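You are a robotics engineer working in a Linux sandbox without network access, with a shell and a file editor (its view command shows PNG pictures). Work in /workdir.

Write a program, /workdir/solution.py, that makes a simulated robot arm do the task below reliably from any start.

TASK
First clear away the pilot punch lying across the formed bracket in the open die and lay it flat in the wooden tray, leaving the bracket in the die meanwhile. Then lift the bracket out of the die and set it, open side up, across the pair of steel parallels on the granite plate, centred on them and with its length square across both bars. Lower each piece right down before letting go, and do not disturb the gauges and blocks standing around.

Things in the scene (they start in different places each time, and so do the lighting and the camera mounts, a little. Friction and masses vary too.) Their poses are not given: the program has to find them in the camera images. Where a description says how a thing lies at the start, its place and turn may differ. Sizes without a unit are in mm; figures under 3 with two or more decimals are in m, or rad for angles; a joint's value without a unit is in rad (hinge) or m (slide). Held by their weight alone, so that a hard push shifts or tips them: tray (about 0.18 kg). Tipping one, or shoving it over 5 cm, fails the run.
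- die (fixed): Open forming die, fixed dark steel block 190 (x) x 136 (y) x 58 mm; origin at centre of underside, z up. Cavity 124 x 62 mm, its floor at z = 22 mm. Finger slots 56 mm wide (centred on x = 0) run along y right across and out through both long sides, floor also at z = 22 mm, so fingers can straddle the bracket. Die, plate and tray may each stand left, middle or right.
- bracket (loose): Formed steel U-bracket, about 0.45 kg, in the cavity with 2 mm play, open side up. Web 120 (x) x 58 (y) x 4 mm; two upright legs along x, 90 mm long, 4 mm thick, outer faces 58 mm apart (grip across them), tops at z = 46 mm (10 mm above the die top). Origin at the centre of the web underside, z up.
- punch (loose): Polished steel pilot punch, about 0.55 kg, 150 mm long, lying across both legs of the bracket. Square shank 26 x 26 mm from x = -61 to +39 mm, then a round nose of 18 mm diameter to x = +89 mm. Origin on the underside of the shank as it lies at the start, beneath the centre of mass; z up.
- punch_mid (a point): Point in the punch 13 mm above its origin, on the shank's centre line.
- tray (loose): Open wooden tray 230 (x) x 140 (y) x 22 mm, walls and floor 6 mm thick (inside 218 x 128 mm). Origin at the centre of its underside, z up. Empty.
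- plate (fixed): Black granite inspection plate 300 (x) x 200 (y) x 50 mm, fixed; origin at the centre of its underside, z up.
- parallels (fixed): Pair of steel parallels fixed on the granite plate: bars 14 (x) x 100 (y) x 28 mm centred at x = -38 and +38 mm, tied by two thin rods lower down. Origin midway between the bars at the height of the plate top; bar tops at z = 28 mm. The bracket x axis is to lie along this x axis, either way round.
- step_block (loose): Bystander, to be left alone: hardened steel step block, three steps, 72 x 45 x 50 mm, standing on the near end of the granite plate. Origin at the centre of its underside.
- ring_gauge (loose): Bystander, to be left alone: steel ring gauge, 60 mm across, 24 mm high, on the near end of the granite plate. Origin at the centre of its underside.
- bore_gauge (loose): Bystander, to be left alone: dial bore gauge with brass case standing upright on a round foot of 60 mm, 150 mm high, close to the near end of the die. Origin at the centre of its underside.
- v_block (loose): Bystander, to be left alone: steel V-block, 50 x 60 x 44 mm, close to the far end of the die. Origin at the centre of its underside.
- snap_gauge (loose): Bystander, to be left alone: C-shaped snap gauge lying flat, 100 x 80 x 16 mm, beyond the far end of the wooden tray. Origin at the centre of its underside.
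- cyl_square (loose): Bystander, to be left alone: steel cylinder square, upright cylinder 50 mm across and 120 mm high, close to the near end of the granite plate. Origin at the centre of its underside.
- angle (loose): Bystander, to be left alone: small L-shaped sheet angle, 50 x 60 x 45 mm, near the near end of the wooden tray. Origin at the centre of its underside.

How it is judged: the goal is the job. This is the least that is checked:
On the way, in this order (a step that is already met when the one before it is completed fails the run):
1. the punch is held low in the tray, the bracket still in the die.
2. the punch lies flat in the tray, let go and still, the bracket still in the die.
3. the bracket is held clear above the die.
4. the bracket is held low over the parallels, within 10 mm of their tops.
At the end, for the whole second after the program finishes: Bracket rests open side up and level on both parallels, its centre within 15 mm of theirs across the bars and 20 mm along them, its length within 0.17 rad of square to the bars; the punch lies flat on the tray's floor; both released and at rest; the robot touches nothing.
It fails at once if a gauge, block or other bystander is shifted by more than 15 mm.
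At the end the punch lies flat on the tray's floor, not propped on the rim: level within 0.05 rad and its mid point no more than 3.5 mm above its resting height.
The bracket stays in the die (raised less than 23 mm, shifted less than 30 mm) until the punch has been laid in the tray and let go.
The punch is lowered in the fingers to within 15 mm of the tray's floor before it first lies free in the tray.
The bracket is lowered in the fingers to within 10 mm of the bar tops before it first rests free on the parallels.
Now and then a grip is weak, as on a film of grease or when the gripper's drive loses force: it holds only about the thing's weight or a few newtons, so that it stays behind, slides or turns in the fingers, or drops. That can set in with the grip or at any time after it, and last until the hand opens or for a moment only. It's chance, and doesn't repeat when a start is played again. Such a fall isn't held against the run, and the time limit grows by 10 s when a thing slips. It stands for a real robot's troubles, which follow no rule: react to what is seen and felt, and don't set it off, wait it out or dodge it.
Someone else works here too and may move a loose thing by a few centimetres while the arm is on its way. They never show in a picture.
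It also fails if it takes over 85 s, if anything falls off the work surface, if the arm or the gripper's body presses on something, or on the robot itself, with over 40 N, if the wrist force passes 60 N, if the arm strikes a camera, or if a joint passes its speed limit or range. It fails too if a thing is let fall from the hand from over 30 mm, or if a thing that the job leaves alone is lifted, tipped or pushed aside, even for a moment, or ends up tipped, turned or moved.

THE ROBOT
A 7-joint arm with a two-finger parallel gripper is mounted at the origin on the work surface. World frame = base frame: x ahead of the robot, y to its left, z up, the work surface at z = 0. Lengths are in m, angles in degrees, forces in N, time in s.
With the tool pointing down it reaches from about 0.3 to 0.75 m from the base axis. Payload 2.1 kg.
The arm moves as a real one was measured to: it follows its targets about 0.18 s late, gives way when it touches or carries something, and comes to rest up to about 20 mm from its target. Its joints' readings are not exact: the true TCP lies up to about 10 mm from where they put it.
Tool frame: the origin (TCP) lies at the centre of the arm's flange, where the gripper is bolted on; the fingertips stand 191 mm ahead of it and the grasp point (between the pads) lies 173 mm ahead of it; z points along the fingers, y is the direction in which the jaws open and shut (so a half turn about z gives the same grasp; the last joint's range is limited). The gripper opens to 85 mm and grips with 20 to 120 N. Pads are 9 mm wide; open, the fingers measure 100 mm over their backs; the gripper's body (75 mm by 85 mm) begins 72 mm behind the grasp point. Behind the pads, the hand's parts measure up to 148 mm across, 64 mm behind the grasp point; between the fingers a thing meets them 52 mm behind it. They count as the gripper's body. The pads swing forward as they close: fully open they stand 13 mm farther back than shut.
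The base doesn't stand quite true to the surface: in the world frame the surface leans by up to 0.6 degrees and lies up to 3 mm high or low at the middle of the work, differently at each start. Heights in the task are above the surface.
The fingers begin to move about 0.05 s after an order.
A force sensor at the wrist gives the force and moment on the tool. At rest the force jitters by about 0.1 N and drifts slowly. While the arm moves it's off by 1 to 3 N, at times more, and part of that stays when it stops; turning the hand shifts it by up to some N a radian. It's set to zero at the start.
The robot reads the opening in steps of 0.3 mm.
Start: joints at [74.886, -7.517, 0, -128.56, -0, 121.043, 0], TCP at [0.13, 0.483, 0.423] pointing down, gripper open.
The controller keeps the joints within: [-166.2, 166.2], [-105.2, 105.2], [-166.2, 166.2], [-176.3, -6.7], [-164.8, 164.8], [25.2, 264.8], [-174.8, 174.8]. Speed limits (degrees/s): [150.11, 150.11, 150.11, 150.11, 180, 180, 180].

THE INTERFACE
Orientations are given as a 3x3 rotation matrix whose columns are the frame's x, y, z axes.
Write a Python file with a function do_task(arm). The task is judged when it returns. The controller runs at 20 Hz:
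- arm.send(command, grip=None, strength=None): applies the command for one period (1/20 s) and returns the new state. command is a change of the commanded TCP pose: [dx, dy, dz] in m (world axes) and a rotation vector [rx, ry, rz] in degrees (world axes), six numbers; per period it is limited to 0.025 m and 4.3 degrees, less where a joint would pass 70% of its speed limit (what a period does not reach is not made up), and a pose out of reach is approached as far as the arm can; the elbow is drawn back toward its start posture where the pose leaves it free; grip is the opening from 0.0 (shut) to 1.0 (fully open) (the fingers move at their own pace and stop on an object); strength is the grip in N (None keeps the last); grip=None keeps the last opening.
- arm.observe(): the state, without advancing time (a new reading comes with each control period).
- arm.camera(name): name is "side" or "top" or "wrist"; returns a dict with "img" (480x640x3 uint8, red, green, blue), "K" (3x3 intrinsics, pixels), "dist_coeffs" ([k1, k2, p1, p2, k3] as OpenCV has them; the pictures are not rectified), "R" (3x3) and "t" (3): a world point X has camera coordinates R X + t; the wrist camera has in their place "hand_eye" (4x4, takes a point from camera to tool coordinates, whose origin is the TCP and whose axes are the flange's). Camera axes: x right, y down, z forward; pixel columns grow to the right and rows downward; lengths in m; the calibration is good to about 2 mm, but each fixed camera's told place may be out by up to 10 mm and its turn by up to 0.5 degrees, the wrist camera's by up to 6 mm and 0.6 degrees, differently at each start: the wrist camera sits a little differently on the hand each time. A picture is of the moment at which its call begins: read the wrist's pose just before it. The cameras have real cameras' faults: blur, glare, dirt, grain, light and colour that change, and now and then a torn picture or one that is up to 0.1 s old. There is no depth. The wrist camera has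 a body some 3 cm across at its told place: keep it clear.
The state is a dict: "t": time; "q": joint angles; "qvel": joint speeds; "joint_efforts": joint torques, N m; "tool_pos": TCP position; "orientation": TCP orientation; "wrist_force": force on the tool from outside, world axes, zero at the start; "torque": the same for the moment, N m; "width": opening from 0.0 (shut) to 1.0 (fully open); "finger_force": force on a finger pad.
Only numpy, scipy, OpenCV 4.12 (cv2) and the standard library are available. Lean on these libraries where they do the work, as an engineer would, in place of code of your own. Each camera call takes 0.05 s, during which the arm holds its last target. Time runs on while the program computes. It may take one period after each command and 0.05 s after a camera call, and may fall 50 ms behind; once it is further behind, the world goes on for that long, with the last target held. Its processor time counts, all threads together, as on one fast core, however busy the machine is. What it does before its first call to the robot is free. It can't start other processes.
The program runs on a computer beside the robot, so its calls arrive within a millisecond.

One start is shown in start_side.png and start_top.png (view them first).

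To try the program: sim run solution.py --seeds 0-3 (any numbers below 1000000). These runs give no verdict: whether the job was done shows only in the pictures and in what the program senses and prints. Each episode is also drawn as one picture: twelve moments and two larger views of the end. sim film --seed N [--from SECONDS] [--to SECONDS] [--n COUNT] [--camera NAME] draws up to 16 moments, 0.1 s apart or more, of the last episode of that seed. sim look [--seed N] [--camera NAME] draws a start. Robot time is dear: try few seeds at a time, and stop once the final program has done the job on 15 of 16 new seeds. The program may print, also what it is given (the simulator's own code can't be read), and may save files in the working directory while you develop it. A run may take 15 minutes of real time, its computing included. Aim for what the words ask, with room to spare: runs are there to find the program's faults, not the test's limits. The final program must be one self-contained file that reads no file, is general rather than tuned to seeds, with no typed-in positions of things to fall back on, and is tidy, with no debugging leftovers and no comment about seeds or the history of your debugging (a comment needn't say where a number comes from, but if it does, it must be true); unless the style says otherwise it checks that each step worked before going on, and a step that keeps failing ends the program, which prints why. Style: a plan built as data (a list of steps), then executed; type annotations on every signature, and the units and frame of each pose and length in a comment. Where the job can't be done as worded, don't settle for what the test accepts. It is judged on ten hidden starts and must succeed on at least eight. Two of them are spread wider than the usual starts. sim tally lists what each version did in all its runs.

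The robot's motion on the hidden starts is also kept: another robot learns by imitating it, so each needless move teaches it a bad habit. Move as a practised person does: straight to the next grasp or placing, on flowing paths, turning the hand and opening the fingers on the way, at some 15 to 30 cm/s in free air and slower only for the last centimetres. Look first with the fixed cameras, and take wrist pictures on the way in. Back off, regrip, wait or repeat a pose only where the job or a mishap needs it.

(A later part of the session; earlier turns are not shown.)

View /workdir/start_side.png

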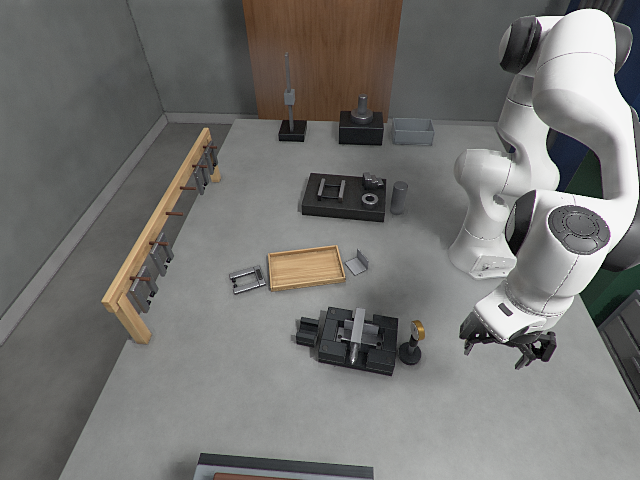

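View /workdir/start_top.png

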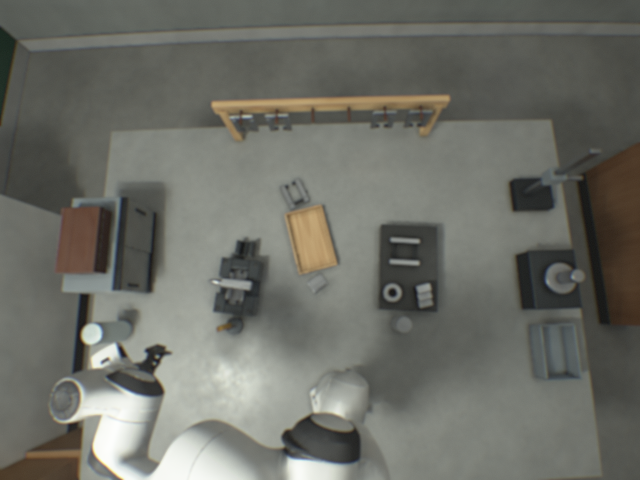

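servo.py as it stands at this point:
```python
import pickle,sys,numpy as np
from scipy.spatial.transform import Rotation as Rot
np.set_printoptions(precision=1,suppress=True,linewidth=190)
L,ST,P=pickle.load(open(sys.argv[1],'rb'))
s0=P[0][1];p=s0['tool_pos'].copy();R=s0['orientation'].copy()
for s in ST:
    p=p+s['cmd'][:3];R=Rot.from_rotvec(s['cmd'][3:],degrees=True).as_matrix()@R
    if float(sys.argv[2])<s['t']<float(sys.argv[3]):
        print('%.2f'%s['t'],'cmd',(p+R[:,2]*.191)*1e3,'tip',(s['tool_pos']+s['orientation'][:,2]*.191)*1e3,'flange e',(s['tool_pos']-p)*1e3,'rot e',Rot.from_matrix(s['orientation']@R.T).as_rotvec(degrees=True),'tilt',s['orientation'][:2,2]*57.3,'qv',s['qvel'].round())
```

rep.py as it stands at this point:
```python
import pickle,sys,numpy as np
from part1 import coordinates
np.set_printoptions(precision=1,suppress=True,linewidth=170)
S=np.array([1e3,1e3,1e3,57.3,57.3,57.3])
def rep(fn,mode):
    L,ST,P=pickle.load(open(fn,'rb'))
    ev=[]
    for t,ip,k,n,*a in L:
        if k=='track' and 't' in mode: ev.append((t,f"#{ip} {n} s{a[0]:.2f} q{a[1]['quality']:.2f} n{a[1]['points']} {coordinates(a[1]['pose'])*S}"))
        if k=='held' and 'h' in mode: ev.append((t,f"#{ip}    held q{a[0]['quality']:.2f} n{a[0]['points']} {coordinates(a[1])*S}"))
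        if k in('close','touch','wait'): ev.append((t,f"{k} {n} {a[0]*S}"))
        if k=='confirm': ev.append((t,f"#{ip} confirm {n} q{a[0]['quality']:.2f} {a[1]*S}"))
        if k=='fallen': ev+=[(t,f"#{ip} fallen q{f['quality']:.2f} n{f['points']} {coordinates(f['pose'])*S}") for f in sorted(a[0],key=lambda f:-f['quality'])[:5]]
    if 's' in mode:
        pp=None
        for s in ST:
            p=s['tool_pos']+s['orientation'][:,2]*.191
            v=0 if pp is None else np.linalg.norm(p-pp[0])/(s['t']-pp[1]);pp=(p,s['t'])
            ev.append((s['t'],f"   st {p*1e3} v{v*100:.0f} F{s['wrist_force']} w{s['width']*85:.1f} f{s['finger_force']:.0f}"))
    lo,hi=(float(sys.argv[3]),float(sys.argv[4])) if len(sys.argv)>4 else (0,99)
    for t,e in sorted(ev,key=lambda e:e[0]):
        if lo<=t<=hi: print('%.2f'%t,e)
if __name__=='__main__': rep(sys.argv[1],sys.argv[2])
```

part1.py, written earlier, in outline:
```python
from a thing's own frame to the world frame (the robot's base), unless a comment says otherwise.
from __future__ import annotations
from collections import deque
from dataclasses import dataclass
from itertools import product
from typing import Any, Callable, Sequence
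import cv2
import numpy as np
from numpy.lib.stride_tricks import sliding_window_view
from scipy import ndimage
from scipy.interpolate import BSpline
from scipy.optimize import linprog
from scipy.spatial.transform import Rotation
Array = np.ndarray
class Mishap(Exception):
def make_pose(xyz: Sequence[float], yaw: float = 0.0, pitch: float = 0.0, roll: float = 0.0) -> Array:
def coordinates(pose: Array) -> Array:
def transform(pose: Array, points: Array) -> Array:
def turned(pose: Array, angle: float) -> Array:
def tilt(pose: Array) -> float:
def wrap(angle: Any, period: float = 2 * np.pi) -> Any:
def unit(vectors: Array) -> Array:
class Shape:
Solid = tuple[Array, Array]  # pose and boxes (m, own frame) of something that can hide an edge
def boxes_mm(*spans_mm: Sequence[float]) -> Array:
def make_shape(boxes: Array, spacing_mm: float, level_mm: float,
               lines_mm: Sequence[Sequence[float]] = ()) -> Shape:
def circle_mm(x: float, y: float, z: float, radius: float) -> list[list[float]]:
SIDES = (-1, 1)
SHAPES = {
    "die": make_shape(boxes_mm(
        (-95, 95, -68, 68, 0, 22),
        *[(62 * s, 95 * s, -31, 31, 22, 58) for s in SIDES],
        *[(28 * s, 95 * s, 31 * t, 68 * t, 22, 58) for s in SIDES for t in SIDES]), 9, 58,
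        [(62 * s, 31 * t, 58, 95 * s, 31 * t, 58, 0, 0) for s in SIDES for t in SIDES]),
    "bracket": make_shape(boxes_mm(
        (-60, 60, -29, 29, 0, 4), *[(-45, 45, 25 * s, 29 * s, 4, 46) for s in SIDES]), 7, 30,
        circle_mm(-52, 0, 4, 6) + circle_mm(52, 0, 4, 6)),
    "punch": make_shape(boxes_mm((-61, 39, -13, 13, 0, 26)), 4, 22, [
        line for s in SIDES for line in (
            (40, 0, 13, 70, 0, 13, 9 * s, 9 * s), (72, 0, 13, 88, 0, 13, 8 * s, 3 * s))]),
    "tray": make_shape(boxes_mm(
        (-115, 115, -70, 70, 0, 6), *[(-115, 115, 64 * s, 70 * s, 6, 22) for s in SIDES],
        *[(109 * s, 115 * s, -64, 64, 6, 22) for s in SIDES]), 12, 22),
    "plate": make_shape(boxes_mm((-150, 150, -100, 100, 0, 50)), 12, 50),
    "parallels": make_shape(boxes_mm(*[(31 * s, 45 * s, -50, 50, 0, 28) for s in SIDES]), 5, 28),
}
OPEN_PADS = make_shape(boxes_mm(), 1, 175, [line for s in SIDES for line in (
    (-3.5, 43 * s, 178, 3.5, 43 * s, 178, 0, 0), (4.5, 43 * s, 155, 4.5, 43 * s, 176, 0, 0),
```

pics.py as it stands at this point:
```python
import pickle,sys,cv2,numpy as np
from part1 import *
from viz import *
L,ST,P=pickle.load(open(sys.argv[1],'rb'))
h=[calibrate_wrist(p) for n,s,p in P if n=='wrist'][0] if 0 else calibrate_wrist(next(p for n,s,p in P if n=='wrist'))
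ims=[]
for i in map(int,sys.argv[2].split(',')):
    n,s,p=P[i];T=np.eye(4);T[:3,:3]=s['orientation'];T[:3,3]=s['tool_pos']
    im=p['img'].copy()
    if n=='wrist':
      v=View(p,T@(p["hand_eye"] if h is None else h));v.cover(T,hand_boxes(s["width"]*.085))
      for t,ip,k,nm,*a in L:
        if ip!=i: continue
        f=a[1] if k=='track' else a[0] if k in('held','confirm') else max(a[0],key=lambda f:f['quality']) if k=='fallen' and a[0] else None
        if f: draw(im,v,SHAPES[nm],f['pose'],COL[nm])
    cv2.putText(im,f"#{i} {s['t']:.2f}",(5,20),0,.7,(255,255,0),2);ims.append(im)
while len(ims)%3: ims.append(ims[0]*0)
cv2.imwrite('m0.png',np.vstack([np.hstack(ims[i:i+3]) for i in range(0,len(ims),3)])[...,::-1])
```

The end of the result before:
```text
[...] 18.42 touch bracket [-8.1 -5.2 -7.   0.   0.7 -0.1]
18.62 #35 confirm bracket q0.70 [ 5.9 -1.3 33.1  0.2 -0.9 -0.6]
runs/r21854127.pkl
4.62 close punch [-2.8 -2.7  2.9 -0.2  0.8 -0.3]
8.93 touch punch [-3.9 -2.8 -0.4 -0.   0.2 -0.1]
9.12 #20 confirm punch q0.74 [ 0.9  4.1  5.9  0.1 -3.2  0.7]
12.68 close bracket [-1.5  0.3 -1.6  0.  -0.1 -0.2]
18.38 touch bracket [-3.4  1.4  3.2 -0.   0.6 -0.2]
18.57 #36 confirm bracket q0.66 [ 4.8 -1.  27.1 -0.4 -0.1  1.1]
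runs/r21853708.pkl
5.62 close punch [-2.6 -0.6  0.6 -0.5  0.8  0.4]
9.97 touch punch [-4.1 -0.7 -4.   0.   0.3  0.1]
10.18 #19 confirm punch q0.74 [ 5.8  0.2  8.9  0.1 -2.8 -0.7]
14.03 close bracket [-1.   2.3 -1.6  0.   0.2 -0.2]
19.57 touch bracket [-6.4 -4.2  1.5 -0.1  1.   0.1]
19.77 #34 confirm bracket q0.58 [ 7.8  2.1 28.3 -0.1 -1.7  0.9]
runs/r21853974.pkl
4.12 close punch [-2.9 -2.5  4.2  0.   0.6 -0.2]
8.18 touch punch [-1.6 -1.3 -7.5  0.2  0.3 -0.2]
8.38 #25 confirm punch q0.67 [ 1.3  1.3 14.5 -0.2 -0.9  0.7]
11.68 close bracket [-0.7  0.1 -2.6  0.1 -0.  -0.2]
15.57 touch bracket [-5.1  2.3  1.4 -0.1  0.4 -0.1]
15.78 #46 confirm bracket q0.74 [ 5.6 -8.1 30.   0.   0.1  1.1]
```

```bash
cd /workdir; python3 servo.py runs/r21853601.pkl 17.0 18.6 | cut -c1-150; python3 rep.py runs/r21853601.pkl th 16 19; python3 rep.py runs/r21853974.pkl th 0 18 | grep -v die; python3 rep.py runs/r21854127.pkl s 12.6 15.3;  python3 rep.py runs/r21853974.pkl s 7.5 8.4
```

```text
17.02 cmd [488.  268.  197.6] tip [473.6 213.5 190.1] flange e [-15.5 -51.9  -7.5] rot e [-0.9 -0.4  3. ] tilt [ 1.2 -0.1] qv [14. 17.  6. 18.  0.  0.
17.07 cmd [487.4 281.4 196.5] tip [474.3 225.2 189.8] flange e [-14.8 -54.7  -6.7] rot e [-0.5 -0.5  3. ] tilt [1.1 0.2] qv [15. 19.  6. 21.  0.  0. 3
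17.17 cmd [485.8 301.5 193.7] tip [476.  251.6 188.8] flange e [-11.8 -51.1  -4.9] rot e [ 0.3 -0.6  2.5] tilt [1.1 0.8] qv [19. 24.  6. 25. -5. -2. 3
17.22 cmd [484.1 319.1 189.6] tip [476.3 264.6 187.7] flange e [-10.2 -57.2  -2. ] rot e [ 0.8 -0.7  2.7] tilt [1. 1.] qv [18. 23.  5. 23. -6. -2. 34.
17.27 cmd [482.6 331.1 184.9] tip [476.1 276.7 186.2] flange e [ -8.9 -57.9   1.3] rot e [ 1.  -0.7  2.7] tilt [0.8 1. ] qv [ 20.  25.   4.  25. -12. 
17.37 cmd [480.4 347.  171.8] tip [474.7 302.2 181.7] flange e [ -7.5 -47.5  10. ] rot e [ 0.8 -0.6  2.2] tilt [0.6 0.7] qv [ 24.  28.   3.  26. -14. 
17.42 cmd [478.9 356.  158. ] tip [473.2 314.8 178.6] flange e [ -7.2 -44.   20.5] rot e [ 0.8 -0.5  2.2] tilt [0.4 0.7] qv [ 21.  26.   2.  22. -11. 
17.47 cmd [478.6 357.6 148. ] tip [471.5 326.  174.2] flange e [ -8.2 -34.2  26.2] rot e [ 0.8 -0.3  2. ] tilt [0.2 0.5] qv [ 22.  27.  -0.  19. -14. 
17.57 cmd [479.  357.8 130.2] tip [466.7 344.  159.8] flange e [-11.3 -14.7  29.6] rot e [0.3 0.3 1.4] tilt [-0.4 -0. ] qv [ 16.  28.   0.  10. -12.  
17.62 cmd [479.8 358.1 124. ] tip [464.3 350.3 150.7] flange e [-12.7  -8.   26.8] rot e [0.1 0.8 1.4] tilt [-0.7 -0.2] qv [11. 26. -1.  6. -9. 12. 17
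17.67 cmd [480.8 358.5 118.6] tip [463.2 354.6 140.9] flange e [-13.4  -3.9  22.4] rot e [-0.   1.3  1.4] tilt [-0.9 -0.2] qv [10. 24. -5. -0. -9. 20.
17.72 cmd [481.6 358.7 114. ] tip [463.4 356.8 130.8] flange e [-12.8  -1.8  16.7] rot e [-0.   1.6  1.4] tilt [-1.1 -0.2] qv [ 8. 24. -8. -0. -8. 21.
17.77 cmd [481.9 358.6 110.2] tip [464.7 357.5 121. ] flange e [-11.   -1.   10.7] rot e [-0.   1.9  1.3] tilt [-1.1 -0.2] qv [  7.  22. -10.   0.  -6
17.82 cmd [481.7 358.5 107.2] tip [466.6 357.3 112.2] flange e [-8.2 -1.2  5. ] rot e [-0.   2.1  1.2] tilt [-1.2 -0.1] qv [  6.  19. -11.  -0.  -5.  
17.87 cmd [481.  358.4 104.7] tip [468.8 356.5 104.6] flange e [-4.8 -2.  -0.1] rot e [0.  2.2 1. ] tilt [-1.2 -0.1] qv [  6.  15. -11.  -0.  -4.  16.
17.92 cmd [480.1 358.4 103. ] tip [470.8 355.5  98.6] flange e [-1.4 -3.1 -4.4] rot e [0.  2.3 0.8] tilt [-1.1 -0.1] qv [  6.  12. -10.  -0.  -3.  13.
17.97 cmd [479.  358.4 101.8] tip [472.5 354.7  94. ] flange e [ 1.7 -3.8 -7.7] rot e [0.  2.4 0.7] tilt [-1.  -0.1] qv [ 7.  8. -9.  0. -2. 10. -0.]
18.02 cmd [477.8 358.5 100.8] tip [474.  354.5  91.3] flange e [ 4.2 -4.1 -9.5] rot e [0.  2.4 0.6] tilt [-0.9 -0.1] qv [ 7.  1. -8.  0. -3. 10.  1.]
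18.07 cmd [476.6 358.6  99.7] tip [476.  355.4  91.8] flange e [ 6.4 -3.7 -7.8] rot e [0.2 2.1 0.6] tilt [-0.5  0.1] qv [ 7. -0. -7. -0.  0.  6.  1.]
18.12 cmd [474.9 358.3  97.6] tip [476.2 356.3  91.6] flange e [ 7.7 -2.8 -5.9] rot e [0.2 1.9 0.6] tilt [-0.3  0.1] qv [ 8. -0. -7. -2. -0.  4.  1.]
18.17 cmd [473.4 357.8  95.5] tip [476.  357.2  91.2] flange e [ 8.4 -1.4 -4.2] rot e [0.2 1.7 0.6] tilt [-0.2  0.1] qv [ 9. -1. -6. -1. -1.  4.  2.]
18.22 cmd [472.2 357.1  93.4] tip [475.9 358.3  91.1] flange e [ 8.9  0.4 -2.2] rot e [0.2 1.6 0.6] tilt [0.  0.1] qv [ 8. -0. -6. -1. -0.  4.  2.]
18.27 cmd [471.  356.2  91.2] tip [475.7 359.3  90.9] flange e [ 9.2  2.2 -0.2] rot e [0.2 1.4 0.6] tilt [0.2 0.1] qv [ 8. -1. -6. -2.  0.  5.  1.]
18.32 cmd [469.7 355.2  88.9] tip [475.5 359.9  90.8] flange e [9.5 3.7 1.9] rot e [0.3 1.1 0.7] tilt [0.4 0.1] qv [ 7. -2. -6. -3. -0.  5.  1.]
18.37 cmd [468.5 354.3  86.6] tip [475.4 359.9  90.6] flange e [9.8 4.6 4.1] rot e [0.3 0.9 0.7] tilt [0.5 0.1] qv [ 6. -3. -6. -4.  0.  6. -0.]
18.42 cmd [467.2 353.6  84. ] tip [475.3 359.9  90.5] flange e [9.9 5.2 6.5] rot e [0.3 0.6 0.7] tilt [0.7 0.1] qv [ 6. -3. -6. -5. -0.  6. -0.]
18.47 cmd [475.2 358.7  96.9] tip [475.1 359.9  90.3] flange e [ 1.1 -0.1 -6.6] rot e [0.4 0.4 0.8] tilt [0.9 0.2] qv [ 5. -3. -5. -5.  0.  6.  0.]
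18.52 cmd [475.2 358.7  96.9] tip [475.2 359.9  90.4] flange e [ 0.5 -0.2 -6.6] rot e [0.4 0.2 0.8] tilt [1.1 0.2] qv [ 5. -2. -5. -2.  0.  2.  0.]
18.57 cmd [475.2 358.7  96.9] tip [475.1 359.7  90.2] flange e [ 0.3 -0.1 -6.7] rot e [0.3 0.1 0.9] tilt [1.2 0.1] qv [ 5. -0. -5. -0. -1.  1.  0.]
16.47 #29    held q0.71 n110 [-1.6 -0.  -6.6  0.   0.8 -0.1]
16.67 #30    held q0.72 n110 [-1.6 -0.1 -6.6  0.   0.8 -0.1]
16.67 #30 plate s0.61 q0.63 n110 [399.9 359.    1.3  -3.2   0.   -0. ]
16.67 #30 parallels s0.00 q0.75 n115 [464.7 355.   50.5   3.1  -0.    0. ]
16.87 #31    held q0.70 n110 [-1.6 -0.  -6.7  0.   0.6 -0.1]
16.87 #31 plate s0.71 q0.71 n152 [400.7 360.5   2.   -2.9  -0.    0.1]
16.87 #31 parallels s0.00 q0.77 n171 [465.9 354.7  51.    3.   -0.1   0.1]
17.07 #32    held q0.75 n110 [-1.7 -0.  -6.8 -0.   0.8 -0.1]
17.07 #32 plate s0.74 q0.78 n138 [401.  352.7   3.8  -2.4   0.3   0.2]
17.07 #32 parallels s0.00 q0.64 n174 [466.3 354.9  52.4   2.9   0.3   0.2]
17.27 #33    held q0.76 n110 [-1.9 -0.  -6.6  0.   0.9 -0.1]
17.27 #33 plate s0.84 q0.89 n117 [402.8 356.8   1.6  -2.7  -0.3  -0.5]
17.27 #33 parallels s0.00 q0.68 n131 [467.6 359.7  51.1   2.6  -0.3  -0.5]
17.47 #34    held q0.76 n110 [-1.9  0.  -6.5  0.   1.  -0.1]
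18.42 touch bracket [-8.1 -5.2 -7.   0.   0.7 -0.1]
18.62 #35 plate s0.50 q0.76 n49 [402.3 361.6   0.3  -2.6  -0.5  -0. ]
18.62 #35 parallels s0.00 q0.73 n40 [467.5 360.1  50.3   3.4  -0.5  -0.1]
18.62 #35 confirm bracket q0.70 [ 5.9 -1.3 33.1  0.2 -0.9 -0.6]
2.27 #5 punch s0.14 q0.43 n38 [589.4 101.7  69.6  74.1  -0.    0. ]
2.48 #6 punch s0.45 q0.45 n105 [ 578.2   79.1   70.9 -100.7   -0.     0. ]
2.67 #7 punch s0.46 q0.37 n117 [581.3 100.6  70.2  79.7  -0.   -0. ]
2.88 #8 punch s0.53 q0.47 n116 [583.3  97.9  71.7  78.7  -0.   -0. ]
3.08 #9 punch s0.60 q0.55 n132 [579.   98.5  73.1  79.2  -0.    0. ]
4.12 close punch [-2.9 -2.5  4.2  0.   0.6 -0.2]
4.47 #10    held q0.84 n63 [-2.9  0.4 -3.3 -0.2 -1.7 -0. ]
4.67 #11    held q0.84 n63 [-2.8  0.4 -3.5 -0.2 -1.7 -0. ]
4.92 #12    held q0.85 n63 [-2.8  0.3 -4.1 -0.4 -2.   0. ]
5.12 #13    held q0.85 n63 [-2.7  0.3 -4.1 -0.4 -2.   0. ]
5.33 #14    held q0.73 n63 [-2.7  0.3 -4.3 -0.2 -2.  -0. ]
5.53 #15    held q0.70 n63 [-2.8  0.  -3.4  0.1 -1.7  0. ]
5.72 #16    held q0.75 n63 [-2.9  0.2 -2.7 -0.  -1.8 -0. ]
5.72 #16 tray s0.55 q0.50 n122 [394.9 321.1  -1.8  -0.3  -0.1   0.2]
5.92 #17    held q0.70 n63 [-3.1  0.5 -2.2 -0.1 -1.5 -0. ]
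5.92 #17 tray s0.62 q0.54 n154 [396.  322.3  -0.3  -0.5  -0.4   0.3]
6.12 #18    held q0.63 n63 [-3.1 -0.  -4.5 -0.1 -1.7 -0. ]
6.12 #18 tray s0.66 q0.54 n168 [399.2 323.2  -1.8  -0.5  -0.5   0.3]
6.33 #19    held q0.69 n63 [-3.4  0.2 -3.6 -0.1 -1.6 -0. ]
6.33 #19 tray s0.66 q0.53 n163 [403.2 323.4  -0.8  -0.3  -0.1   0.2]
6.53 #20    held q0.77 n63 [-3.3 -0.2 -6.4 -0.3 -1.9  0. ]
6.53 #20 tray s0.70 q0.57 n143 [403.7 323.3   2.4  -0.7  -0.4  -0.2]
6.72 #21    held q0.82 n63 [-3.5 -0.1 -1.6 -0.5 -1.7  0. ]
6.72 #21 tray s0.68 q0.58 n127 [396.5 325.1   1.3  -0.7  -0.1  -0. ]
6.92 #22    held q0.82 n63 [-3.5 -0.  -1.3 -0.5 -1.7  0. ]
6.92 #22 tray s0.72 q0.61 n115 [396.2 330.5  -1.2  -1.   -0.1  -0.1]
7.12 #23    held q0.84 n63 [-3.5  0.  -1.8 -0.4 -1.6  0. ]
7.12 #23 tray s0.77 q0.69 n113 [395.5 331.5  -1.9  -0.7  -0.1  -0.2]
7.33 #24    held q0.82 n63 [-3.4 -0.  -1.  -0.5 -1.7  0. ]
7.33 #24 tray s0.77 q0.59 n117 [394.2 332.9  -3.1  -0.4  -0.1  -0. ]
8.18 touch punch [-1.6 -1.3 -7.5  0.2  0.3 -0.2]
8.38 #25 confirm punch q0.67 [ 1.3  1.3 14.5 -0.2 -0.9  0.7]
11.68 close bracket [-0.7  0.1 -2.6  0.1 -0.  -0.2]
13.32 #39    held q0.75 n103 [-0.1 -0.2 -2.1 -0.  -1.1 -0.1]
13.53 #40    held q0.68 n103 [-0.  -0.1 -2.2 -0.1 -1.1 -0. ]
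13.72 #41    held q0.70 n103 [-0.1 -0.  -2.1 -0.  -1.2 -0. ]
13.93 #42    held q0.71 n103 [-0.2 -0.  -2.2  0.  -1.  -0. ]
13.93 #42 plate s0.55 q0.77 n96 [ 471.1 -244.4   12.6  -10.1   -0.3    0. ]
13.93 #42 parallels s0.00 q0.76 n136 [ 515.9 -261.4   57.9    9.5   -0.2   -0.1]
14.12 #43    held q0.73 n103 [-0.2  0.1 -2.8  0.2 -1.   0.1]
14.12 #43 plate s0.68 q0.82 n104 [ 472.  -254.    10.7  -10.1   -0.6   -0.1]
14.12 #43 parallels s0.00 q0.76 n101 [ 515.7 -269.    56.9    9.8   -0.5   -0.3]
14.32 #44    held q0.77 n103 [-0.2 -0.1 -3.   0.2 -1.   0. ]
14.53 #45    held q0.78 n103 [-0.2 -0.1 -3.1  0.2 -0.9  0.1]
15.57 touch bracket [-5.1  2.3  1.4 -0.1  0.4 -0.1]
15.78 #46 plate s0.34 q0.50 n51 [ 470.7 -255.8    7.5  -10.6   -0.1   -0.1]
15.78 #46 parallels s0.00 q0.74 n41 [ 513.7 -264.    53.2    9.9   -0.    -0.1]
15.78 #46 confirm bracket q0.74 [ 5.6 -8.1 30.   0.   0.1  1.1]
12.62    st [618.3 -42.4  26. ] v3 F[-0.4 -0.5  0.1] w84.9 f0
12.68 close bracket [-1.5  0.3 -1.6  0.  -0.1 -0.2]
12.68    st [617.8 -41.9  25.2] v2 F[-0.3 -0.2  0.2] w84.9 f0
12.72    st [617.4 -41.3  24.5] v2 F[ 0.2 -0.4  0.2] w84.9 f0
12.78    st [617.2 -40.7  24. ] v2 F[-0.   0.2 -0.3] w79.1 f0
12.82    st [617.  -40.2  23.7] v1 F[-0.2 -0.   0.1] w71.7 f0
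12.88    st [616.9 -39.8  23.4] v1 F[-0.3 -0.  -0.1] w64.2 f0
12.93    st [616.9 -39.6  23.4] v0 F[-12.4   1.4  41.8] w57.1 f36
12.97    st [617.7 -39.6  25. ] v4 F[ 0.2  0.1 -3.1] w56.5 f67
13.03    st [617.  -39.4  24.2] v2 F[ 0.3 -0.  -4.2] w56.5 f67
13.07    st [616.9 -39.2  24. ] v1 F[-0.1 -0.8  3.9] w56.5 f68
13.12    st [616.9 -39.3  24. ] v0 F[-0.3  0.6  1.5] w56.5 f68
13.18    st [617.  -39.2  24.1] v0 F[ 0.3 -0.9 -2.5] w56.8 f52
13.22    st [617.  -39.2  24.1] v0 F[-0.2 -0.4 -2. ] w57.3 f20
13.28    st [617.2 -39.2  24.6] v1 F[-0.5 -0.1 -2. ] w57.3 f18
13.32    st [617.7 -39.2  25.6] v2 F[-0.7 -0.5 -2.1] w57.3 f17
13.38    st [618.5 -39.3  27.2] v3 F[-0.8 -0.9 -1.8] w57.3 f16
13.43    st [619.2 -39.5  28.6] v3 F[-1.2 -1.  -1.2] w57.3 f16
13.47    st [619.6 -39.7  29.6] v2 F[-0.8 -0.8 -1.3] w57.3 f15
13.53    st [619.8 -39.8  30.1] v1 F[-0.9 -0.6 -1. ] w57.3 f15
13.57    st [619.8 -39.8  30.1] v0 F[-0.8 -0.6 -0.2] w57.3 f15
13.62    st [619.8 -39.8  30. ] v0 F[-0.6 -0.7  0.6] w57.3 f15
13.68    st [619.8 -39.8  30. ] v0 F[-0.3 -0.6  0.8] w57.3 f15
13.72    st [619.7 -39.7  29.9] v0 F[-0.3 -0.7  0.7] w57.3 f15
13.78    st [619.7 -39.7  29.9] v0 F[ 0.  -0.4  1.1] w57.3 f15
13.82    st [619.7 -39.6  29.9] v0 F[-0.2 -0.9  1.1] w57.3 f16
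13.88    st [619.7 -39.6  29.9] v0 F[-0.2 -0.5  1.5] w57.3 f17
13.93    st [619.6 -39.6  29.8] v0 F[ 0.3 -0.4  1.6] w57.3 f17
13.97    st [619.6 -39.6  29.8] v0 F[ 0.2 -0.6  1.4] w57.3 f17
14.03    st [619.6 -39.6  29.8] v0 F[ 0.1 -0.4  1.6] w57.3 f17
14.07    st [619.6 -39.6  29.8] v0 F[ 0.3 -0.6  1.7] w57.3 f17
14.12    st [619.6 -39.6  29.7] v0 F[ 0.2 -0.7  1.4] w57.3 f17
14.18    st [619.5 -39.6  29.7] v0 F[ 0.6 -0.4  1.6] w57.3 f17
14.22    st [619.  -39.3  29.3] v1 F[-0.1 -0.3  0.4] w63.1 f0
14.28    st [618.1 -38.9  28.5] v3 F[-0.4 -0.2 -0. ] w70.6 f0
14.32    st [617.1 -38.4  27.8] v3 F[-0.1  0.2 -0.1] w78.0 f0
14.38    st [616.4 -38.   27.2] v2 F[-0.1 -0.3 -0.3] w73.9 f0
14.43    st [615.9 -37.7  26.9] v1 F[-0.  -0.2 -0.2] w66.4 f0
14.47    st [615.7 -37.5  26.7] v1 F[-0.1 -0.2 -0.2] w59.0 f0
14.53    st [616.1 -37.3  28.4] v3 F[-0.9 -0.2 -2.9] w56.2 f68
14.57    st [615.8 -37.3  28.1] v1 F[ 0.1  0.1 -4.1] w56.2 f68
14.62    st [615.3 -37.2  27.4] v2 F[ 0.2  0.2 -3. ] w56.2 f68
14.68    st [615.2 -37.1  27.4] v0 F[-0.7  0.3  2.3] w56.2 f69
14.72    st [615.2 -37.1  27.4] v0 F[-0.3 -0.  -0.2] w56.2 f69
14.78    st [615.2 -37.2  27.4] v0 F[ 0.1  0.  -1.8] w56.2 f69
14.82    st [615.3 -37.2  27.5] v0 F[ 0.  -0.1 -4.1] w56.2 f69
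14.88    st [615.1 -37.2  27.6] v0 F[ 0.2 -0.1 -5.6] w56.2 f68
14.93    st [614.6 -37.2  28.2] v2 F[-0.5 -0.  -6.3] w56.2 f68
14.97    st [613.8 -37.1  29.8] v4 F[-0.6 -0.5 -6.6] w56.2 f68
15.03    st [613.2 -37.   33. ] v7 F[-0.6 -0.5 -7.4] w56.2 f68
15.07    st [613.2 -37.   38.3] v11 F[-0.1 -0.3 -7. ] w56.2 f68
15.12    st [613.2 -36.9  45.7] v15 F[-0.4  0.2 -6.5] w56.2 f68
15.18    st [613.6 -36.7  55.2] v19 F[-0.9  0.7 -7.2] w56.2 f68
15.22    st [614.  -36.9  66.8] v23 F[-0.1  0.1 -6.8] w56.2 f68
15.28    st [614.6 -37.   80.1] v27 F[-1.1 -0.  -6.4] w56.2 f68
7.53    st [396.5 324.1  31.6] v18 F[ 0.4  0.1 -7.6] w23.7 f61
7.58    st [395.3 325.4  24.7] v14 F[-0.2  0.3 -7.6] w23.7 f61
7.62    st [394.2 326.8  19.6] v11 F[-0.   0.5 -7.8] w23.7 f61
7.67    st [393.6 328.3  16.1] v8 F[-0.   0.7 -7.5] w23.7 f61
7.72    st [393.5 329.7  14.2] v5 F[-0.2  0.6 -7.3] w23.7 f61
7.78    st [394.  331.   13.5] v3 F[-1.8 -1.4 -1. ] w23.7 f65
7.83    st [395.1 332.   14.1] v3 F[ 0.4  0.3 -6.5] w23.7 f61
7.88    st [396.4 332.9  14.7] v3 F[ 0.6  0.7 -6.1] w23.7 f61
7.92    st [397.5 333.5  14.8] v3 F[ 0.3  0.9 -6.1] w23.7 f61
7.97    st [398.3 333.7  14.4] v2 F[ 0.1  0.9 -6.3] w23.7 f61
8.03    st [398.9 333.7  13.4] v2 F[-2.5 -0.1  4.8] w23.7 f69
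8.07    st [399.3 334.   13.5] v1 F[-0.2  0.3 -3.4] w23.7 f62
8.12    st [399.5 334.2  13.4] v1 F[-1.8 -0.8  2.4] w23.7 f66
8.18 touch punch [-1.6 -1.3 -7.5  0.2  0.3 -0.2]
8.18    st [399.6 334.2  13.3] v0 F[-2.2 -0.6  3. ] w23.7 f66
8.22    st [399.5 334.2  13.3] v0 F[-2.1 -0.7  4.6] w23.7 f67
8.28    st [399.6 334.2  13.3] v0 F[-2.5 -1.4  4.2] w23.7 f67
8.32    st [400.  334.5  13.4] v1 F[-0.4  0.5 -0.8] w29.8 f0
8.38 #25 confirm punch q0.67 [ 1.3  1.3 14.5 -0.2 -0.9  0.7]
8.38    st [401.3 335.4  14.3] v4 F[-0.2  0.6 -0.4] w36.9 f0
```

```bash
cd /workdir; cat > t5.py <<'E'
import pickle,glob
from part1 import *
np.set_printoptions(precision=1,suppress=True,linewidth=190)
solid=make_shape(boxes_mm((-115,115,-70,70,0,21)),8,21)
for fn in sorted(glob.glob('runs/*.pkl'))[1:]:
    L,ST,P=pickle.load(open(fn,'rb'));h=calibrate_wrist(next(p for n,s,p in P if n=='wrist'))
    out=[]
    c=[e for e in L if e[2]=='confirm'][0]; truth=c[4]['pose'][2,3]-.006
    for t,ip,k,nm,*a in L:
        if k=='held': held=a[0]['pose']
        if k=='track' and nm=='tray':
            n,s,p=P[ip];T=np.eye(4);T[:3,:3]=s['orientation'];T[:3,3]=s['tool_pos']
            v=View(p,T@h);v.cover(T,hand_boxes(s['width']*.085));v.cover(held,SHAPES['punch'].boxes+[[-.002],[.002]])
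            v.image=v.image*np.float32([.15,1.5])
            g=a[1]['pose'];sc,st=search([v],solid,g,.05,turn_range(6,3),.002)[0]
            x=coordinates(st);f=refine([v],solid,st,make_pose([x[0],x[1],0],x[3]),(0.02, 0.02, 0.005, 0.012, 0.012, 0.2))
            out.append([*g[:3,3]*1e3,*f.pose[:3,3]*1e3,sc*100,f.quality*100])
    print(fn,'%.1f'%(truth*1e3));print(np.array(out)[-5:])
E
python3 t5.py
```

```text
runs/r21834480.pkl 3.4
[[601.3 -70.5  -5.4 597.4 -76.    1.4  51.1  54.6]
 [599.  -72.7   5.1 598.4 -72.   10.9  59.1  59.4]
 [594.9 -77.1   2.8 597.9 -71.8   8.9  59.1  60.1]
 [594.8 -76.    3.7 598.  -70.7   8.1  61.5  61.1]
 [607.4 -71.8   4.2 607.  -71.9   5.6  32.4  59.5]]
runs/r21834686.pkl 2.5
[[361.7 241.1   3.8 361.6 240.4   6.2  64.8  69.1]
 [362.  241.7   4.8 361.6 241.4   7.6  67.1  71.8]
 [361.4 242.9   2.6 361.2 242.6   5.4  72.   78.8]
 [360.9 244.    1.8 360.8 243.8   4.2  71.9  77.3]
 [359.1 245.7   2.7 367.9 242.2   2.4  30.6  49.7]]
runs/r21835563.pkl 3.7
[[624.1  90.5  -0.6 623.5  98.5   4.9  62.2  54.5]
 [624.6 100.8  -0.6 624.4 100.1   2.2  60.7  59.9]
 [625.1  99.8   0.8 625.3  99.1   5.7  61.6  69. ]
 [625.3 100.8   0.9 625.5 100.1   4.9  72.   75.6]
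 [629.5 103.2   2.  633.8 103.2   2.8  52.6  66.5]]
runs/r21853601.pkl 1.1
[[622.9  90.2  -0.4 622.   95.8   5.6  66.4  58.1]
 [623.9  91.2   0.3 623.3  97.6   5.1  67.1  68.7]
 [624.9  91.5  -0.2 624.4  99.    3.3  61.7  63.7]
 [624.8  99.8  -1.3 624.6 100.4  -1.4  55.5  63.5]
 [625.2 100.5   1.1 625.5 100.    4.4  73.7  77.1]]
runs/r21853708.pkl 1.1
[[591.5  30.2  -3.3 598.1  34.7  -0.9  62.8  56.7]
 [600.6  29.4  -2.5 599.2  33.5   2.6  68.8  63.4]
 [595.   28.1   1.5 599.7  34.3   4.3  54.   66.9]
 [594.8  29.   -0.5 601.1  35.5   4.7  55.   68.8]
 [595.5  28.9  -1.8 601.6  36.4   4.   71.1  75.2]]
runs/r21853974.pkl 5.4
[[403.7 323.3   2.4 398.  322.8   9.4  66.3  61.8]
 [396.5 325.1   1.3 397.4 325.6   7.2  66.2  63.3]
 [396.2 330.5  -1.2 395.9 327.9  -0.   65.3  67.8]
 [395.5 331.5  -1.9 394.7 329.5  -5.4  70.4  73.2]
 [394.2 332.9  -3.1 393.6 330.8  -4.1  72.   69.2]]
runs/r21854127.pkl 2.4
[[358.3 233.2   3.5 361.5 240.4   6.8  60.6  65.2]
 [358.3 233.5   5.1 361.2 241.2   8.5  62.   65.4]
 [361.1 243.    2.9 360.7 242.8   4.8  69.   75.6]
 [360.5 244.3   2.4 360.6 243.8   4.6  73.2  77.3]
 [364.  243.7   2.6 367.9 242.    2.5  32.8  57.7]]
```

```bash
cd /workdir; python3 pics.py runs/r21853974.pkl 9,20,24,25,43,46; python3 rep.py runs/r21853974.pkl t | grep die
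```

View /workdir/m0.png

```text
1.88 #3 die s0.23 q0.30 n78 [554.3 119.4  -1.  -32.6  -0.1  -0. ]
2.08 #4 die s0.31 q0.47 n93 [572.1 109.4  -0.2 -25.7  -0.   -0. ]
2.27 #5 die s0.40 q0.49 n120 [571.4 109.9   1.6 -23.4  -0.    0.1]
2.48 #6 die s0.37 q0.51 n169 [572.4 109.5   2.9 -22.3  -0.1   0.2]
2.67 #7 die s0.38 q0.50 n165 [569.8 109.3   2.2 -22.3   0.1   0.3]
2.88 #8 die s0.35 q0.51 n166 [566.8 108.1   3.7 -22.3  -0.2   0.1]
3.08 #9 die s0.46 q0.65 n200 [566.9 108.    5.  -23.4  -0.2   0.1]
9.88 #33 die s0.25 q0.32 n109 [566.3 105.2   2.9 -26.4   0.    0. ]
10.07 #34 die s0.33 q0.44 n126 [570.3 111.8   5.4 -20.5   0.3   0.3]
10.28 #35 die s0.43 q0.53 n157 [570.1 108.4   4.2 -22.    0.4   0.2]
10.47 #36 die s0.44 q0.55 n195 [565.8 108.1   5.  -22.2  -0.1  -0.1]
10.68 #37 die s0.50 q0.64 n187 [566.3 108.2   6.7 -22.2  -0.1   0.2]
10.88 #38 die s0.52 q0.67 n175 [566.5 108.2   4.5 -22.7  -0.2   0.1]
```

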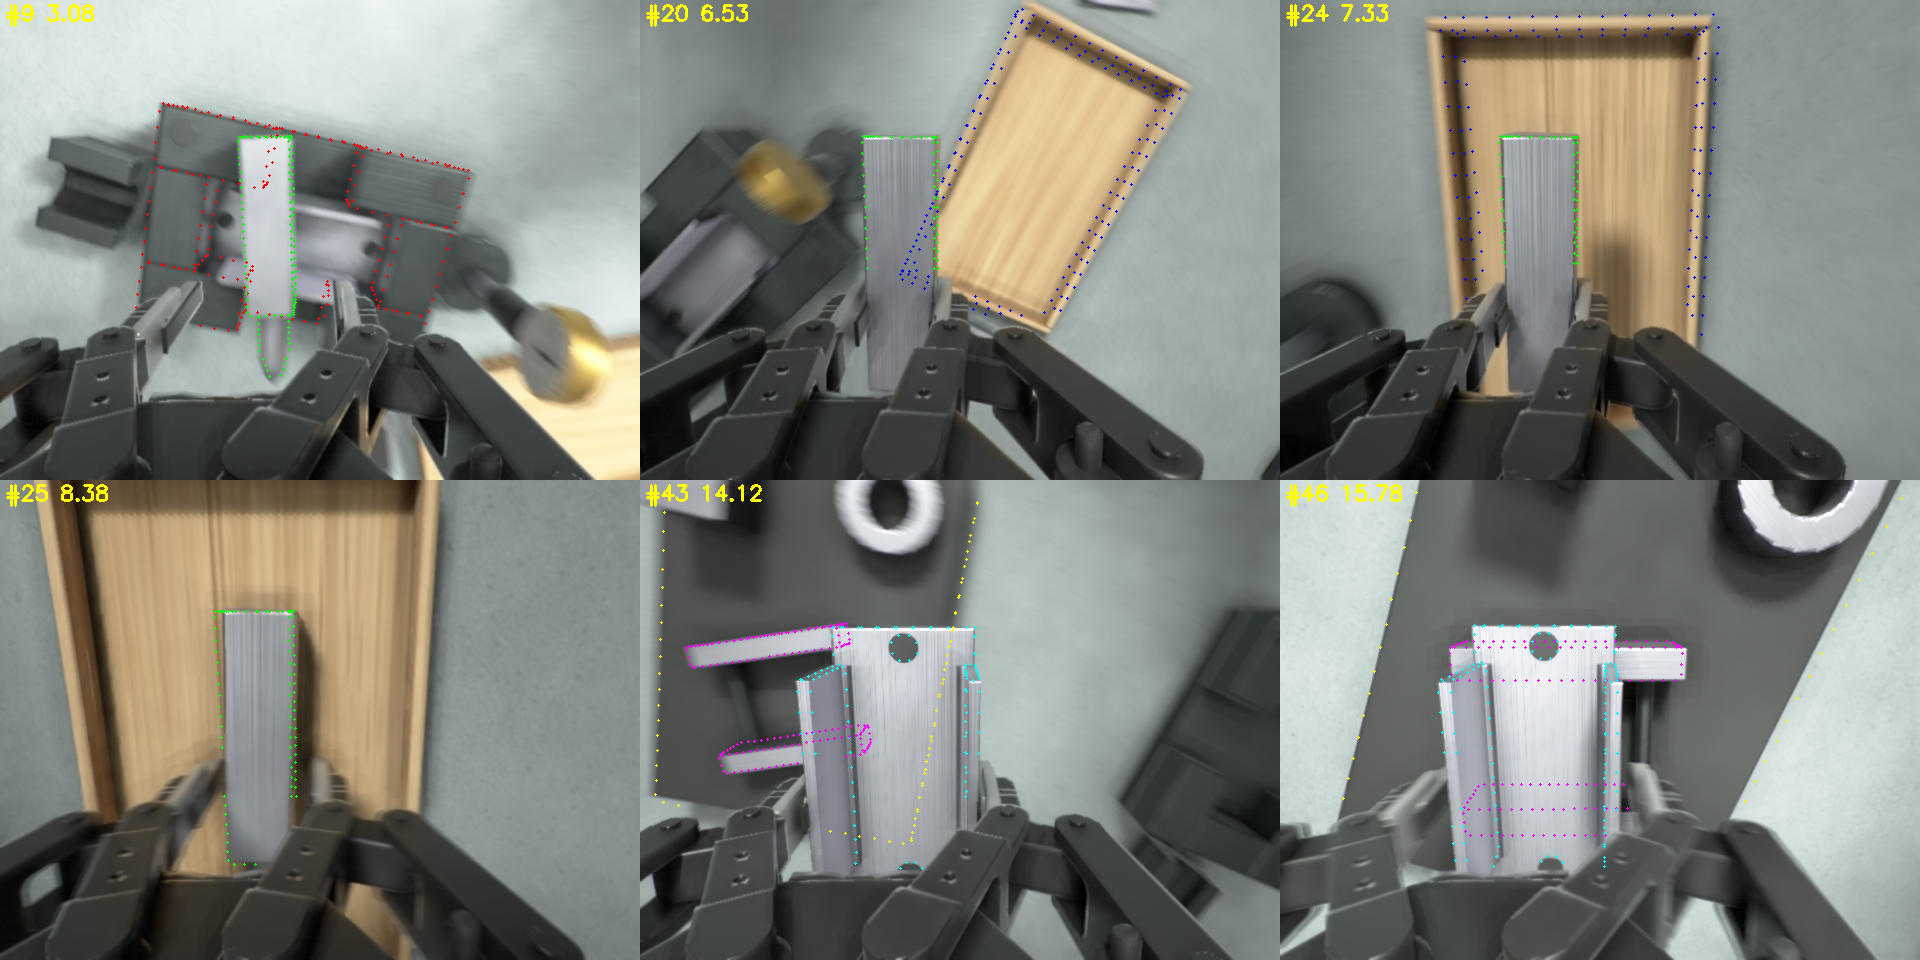

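```bash
cd /workdir; cat > t6.py <<'E'
import pickle,glob
from part1 import *
np.set_printoptions(precision=1,suppress=True,linewidth=190)
res={}
for fn in sorted(glob.glob('runs/*.pkl')):
    L,ST,P=pickle.load(open(fn,'rb'))
    T=np.array([s['t'] for s in ST]);X=np.array([coordinates(np.r_[np.c_[s['orientation']@np.diag([1,-1,-1]),s['tool_pos']],[[0,0,0,1]]]) for s in ST]);X[:,3]=np.unwrap(X[:,3])
    def H(t): x=[np.interp(t,T,c) for c in X.T];return make_pose(x[:3],*x[3:])
    for name in('die','parallels','punch'):
      for tau in (-.01,0,.01,.015,.02,.03,.04):
        ps=np.array([coordinates(H(P[ip][1]['t']-tau)@np.linalg.inv(H(P[ip][1]['t']))@a[1]['pose'])[:4] for t,ip,k,nm,*a in L if k=='track' and nm==name and a[1]['points']>80 and a[1]['quality']>.4])
        if len(ps)>1: res.setdefault((name,tau),[]).append(ps-np.median(ps,0))
for k,v in res.items(): v=np.abs(np.vstack(v));print(k,len(v),np.mean(np.minimum(v*[1e3,1e3,1e3,57],6),0).round(2).tolist())
E
python3 t6.py
```

```text
('die', -0.01) 105 [2.21, 1.23, 1.45, 0.4]
('die', 0) 105 [1.99, 1.12, 1.37, 0.41]
('die', 0.01) 105 [1.84, 1.55, 1.68, 0.43]
('die', 0.015) 105 [1.79, 1.86, 1.9, 0.45]
('die', 0.02) 105 [1.76, 2.12, 2.15, 0.48]
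('die', 0.03) 105 [1.87, 2.58, 2.66, 0.54]
('die', 0.04) 105 [2.14, 3.0, 3.04, 0.61]
('punch', -0.01) 34 [1.71, 1.6, 1.1, 0.86]
('punch', 0) 34 [1.44, 1.23, 1.02, 0.87]
('punch', 0.01) 34 [1.38, 1.04, 1.15, 0.9]
('punch', 0.015) 34 [1.39, 1.11, 1.28, 0.91]
('punch', 0.02) 34 [1.44, 1.31, 1.46, 0.92]
('punch', 0.03) 34 [1.63, 1.84, 1.83, 0.95]
('punch', 0.04) 34 [1.86, 2.33, 2.19, 0.99]
('parallels', -0.01) 22 [0.87, 1.85, 0.93, 0.14]
('parallels', 0) 22 [0.83, 1.87, 0.83, 0.15]
('parallels', 0.01) 22 [0.78, 1.92, 0.8, 0.15]
('parallels', 0.015) 22 [0.77, 1.94, 0.79, 0.15]
('parallels', 0.02) 22 [0.79, 1.96, 0.77, 0.15]
('parallels', 0.03) 22 [0.82, 2.02, 0.75, 0.15]
('parallels', 0.04) 22 [0.85, 2.07, 0.75, 0.15]
```

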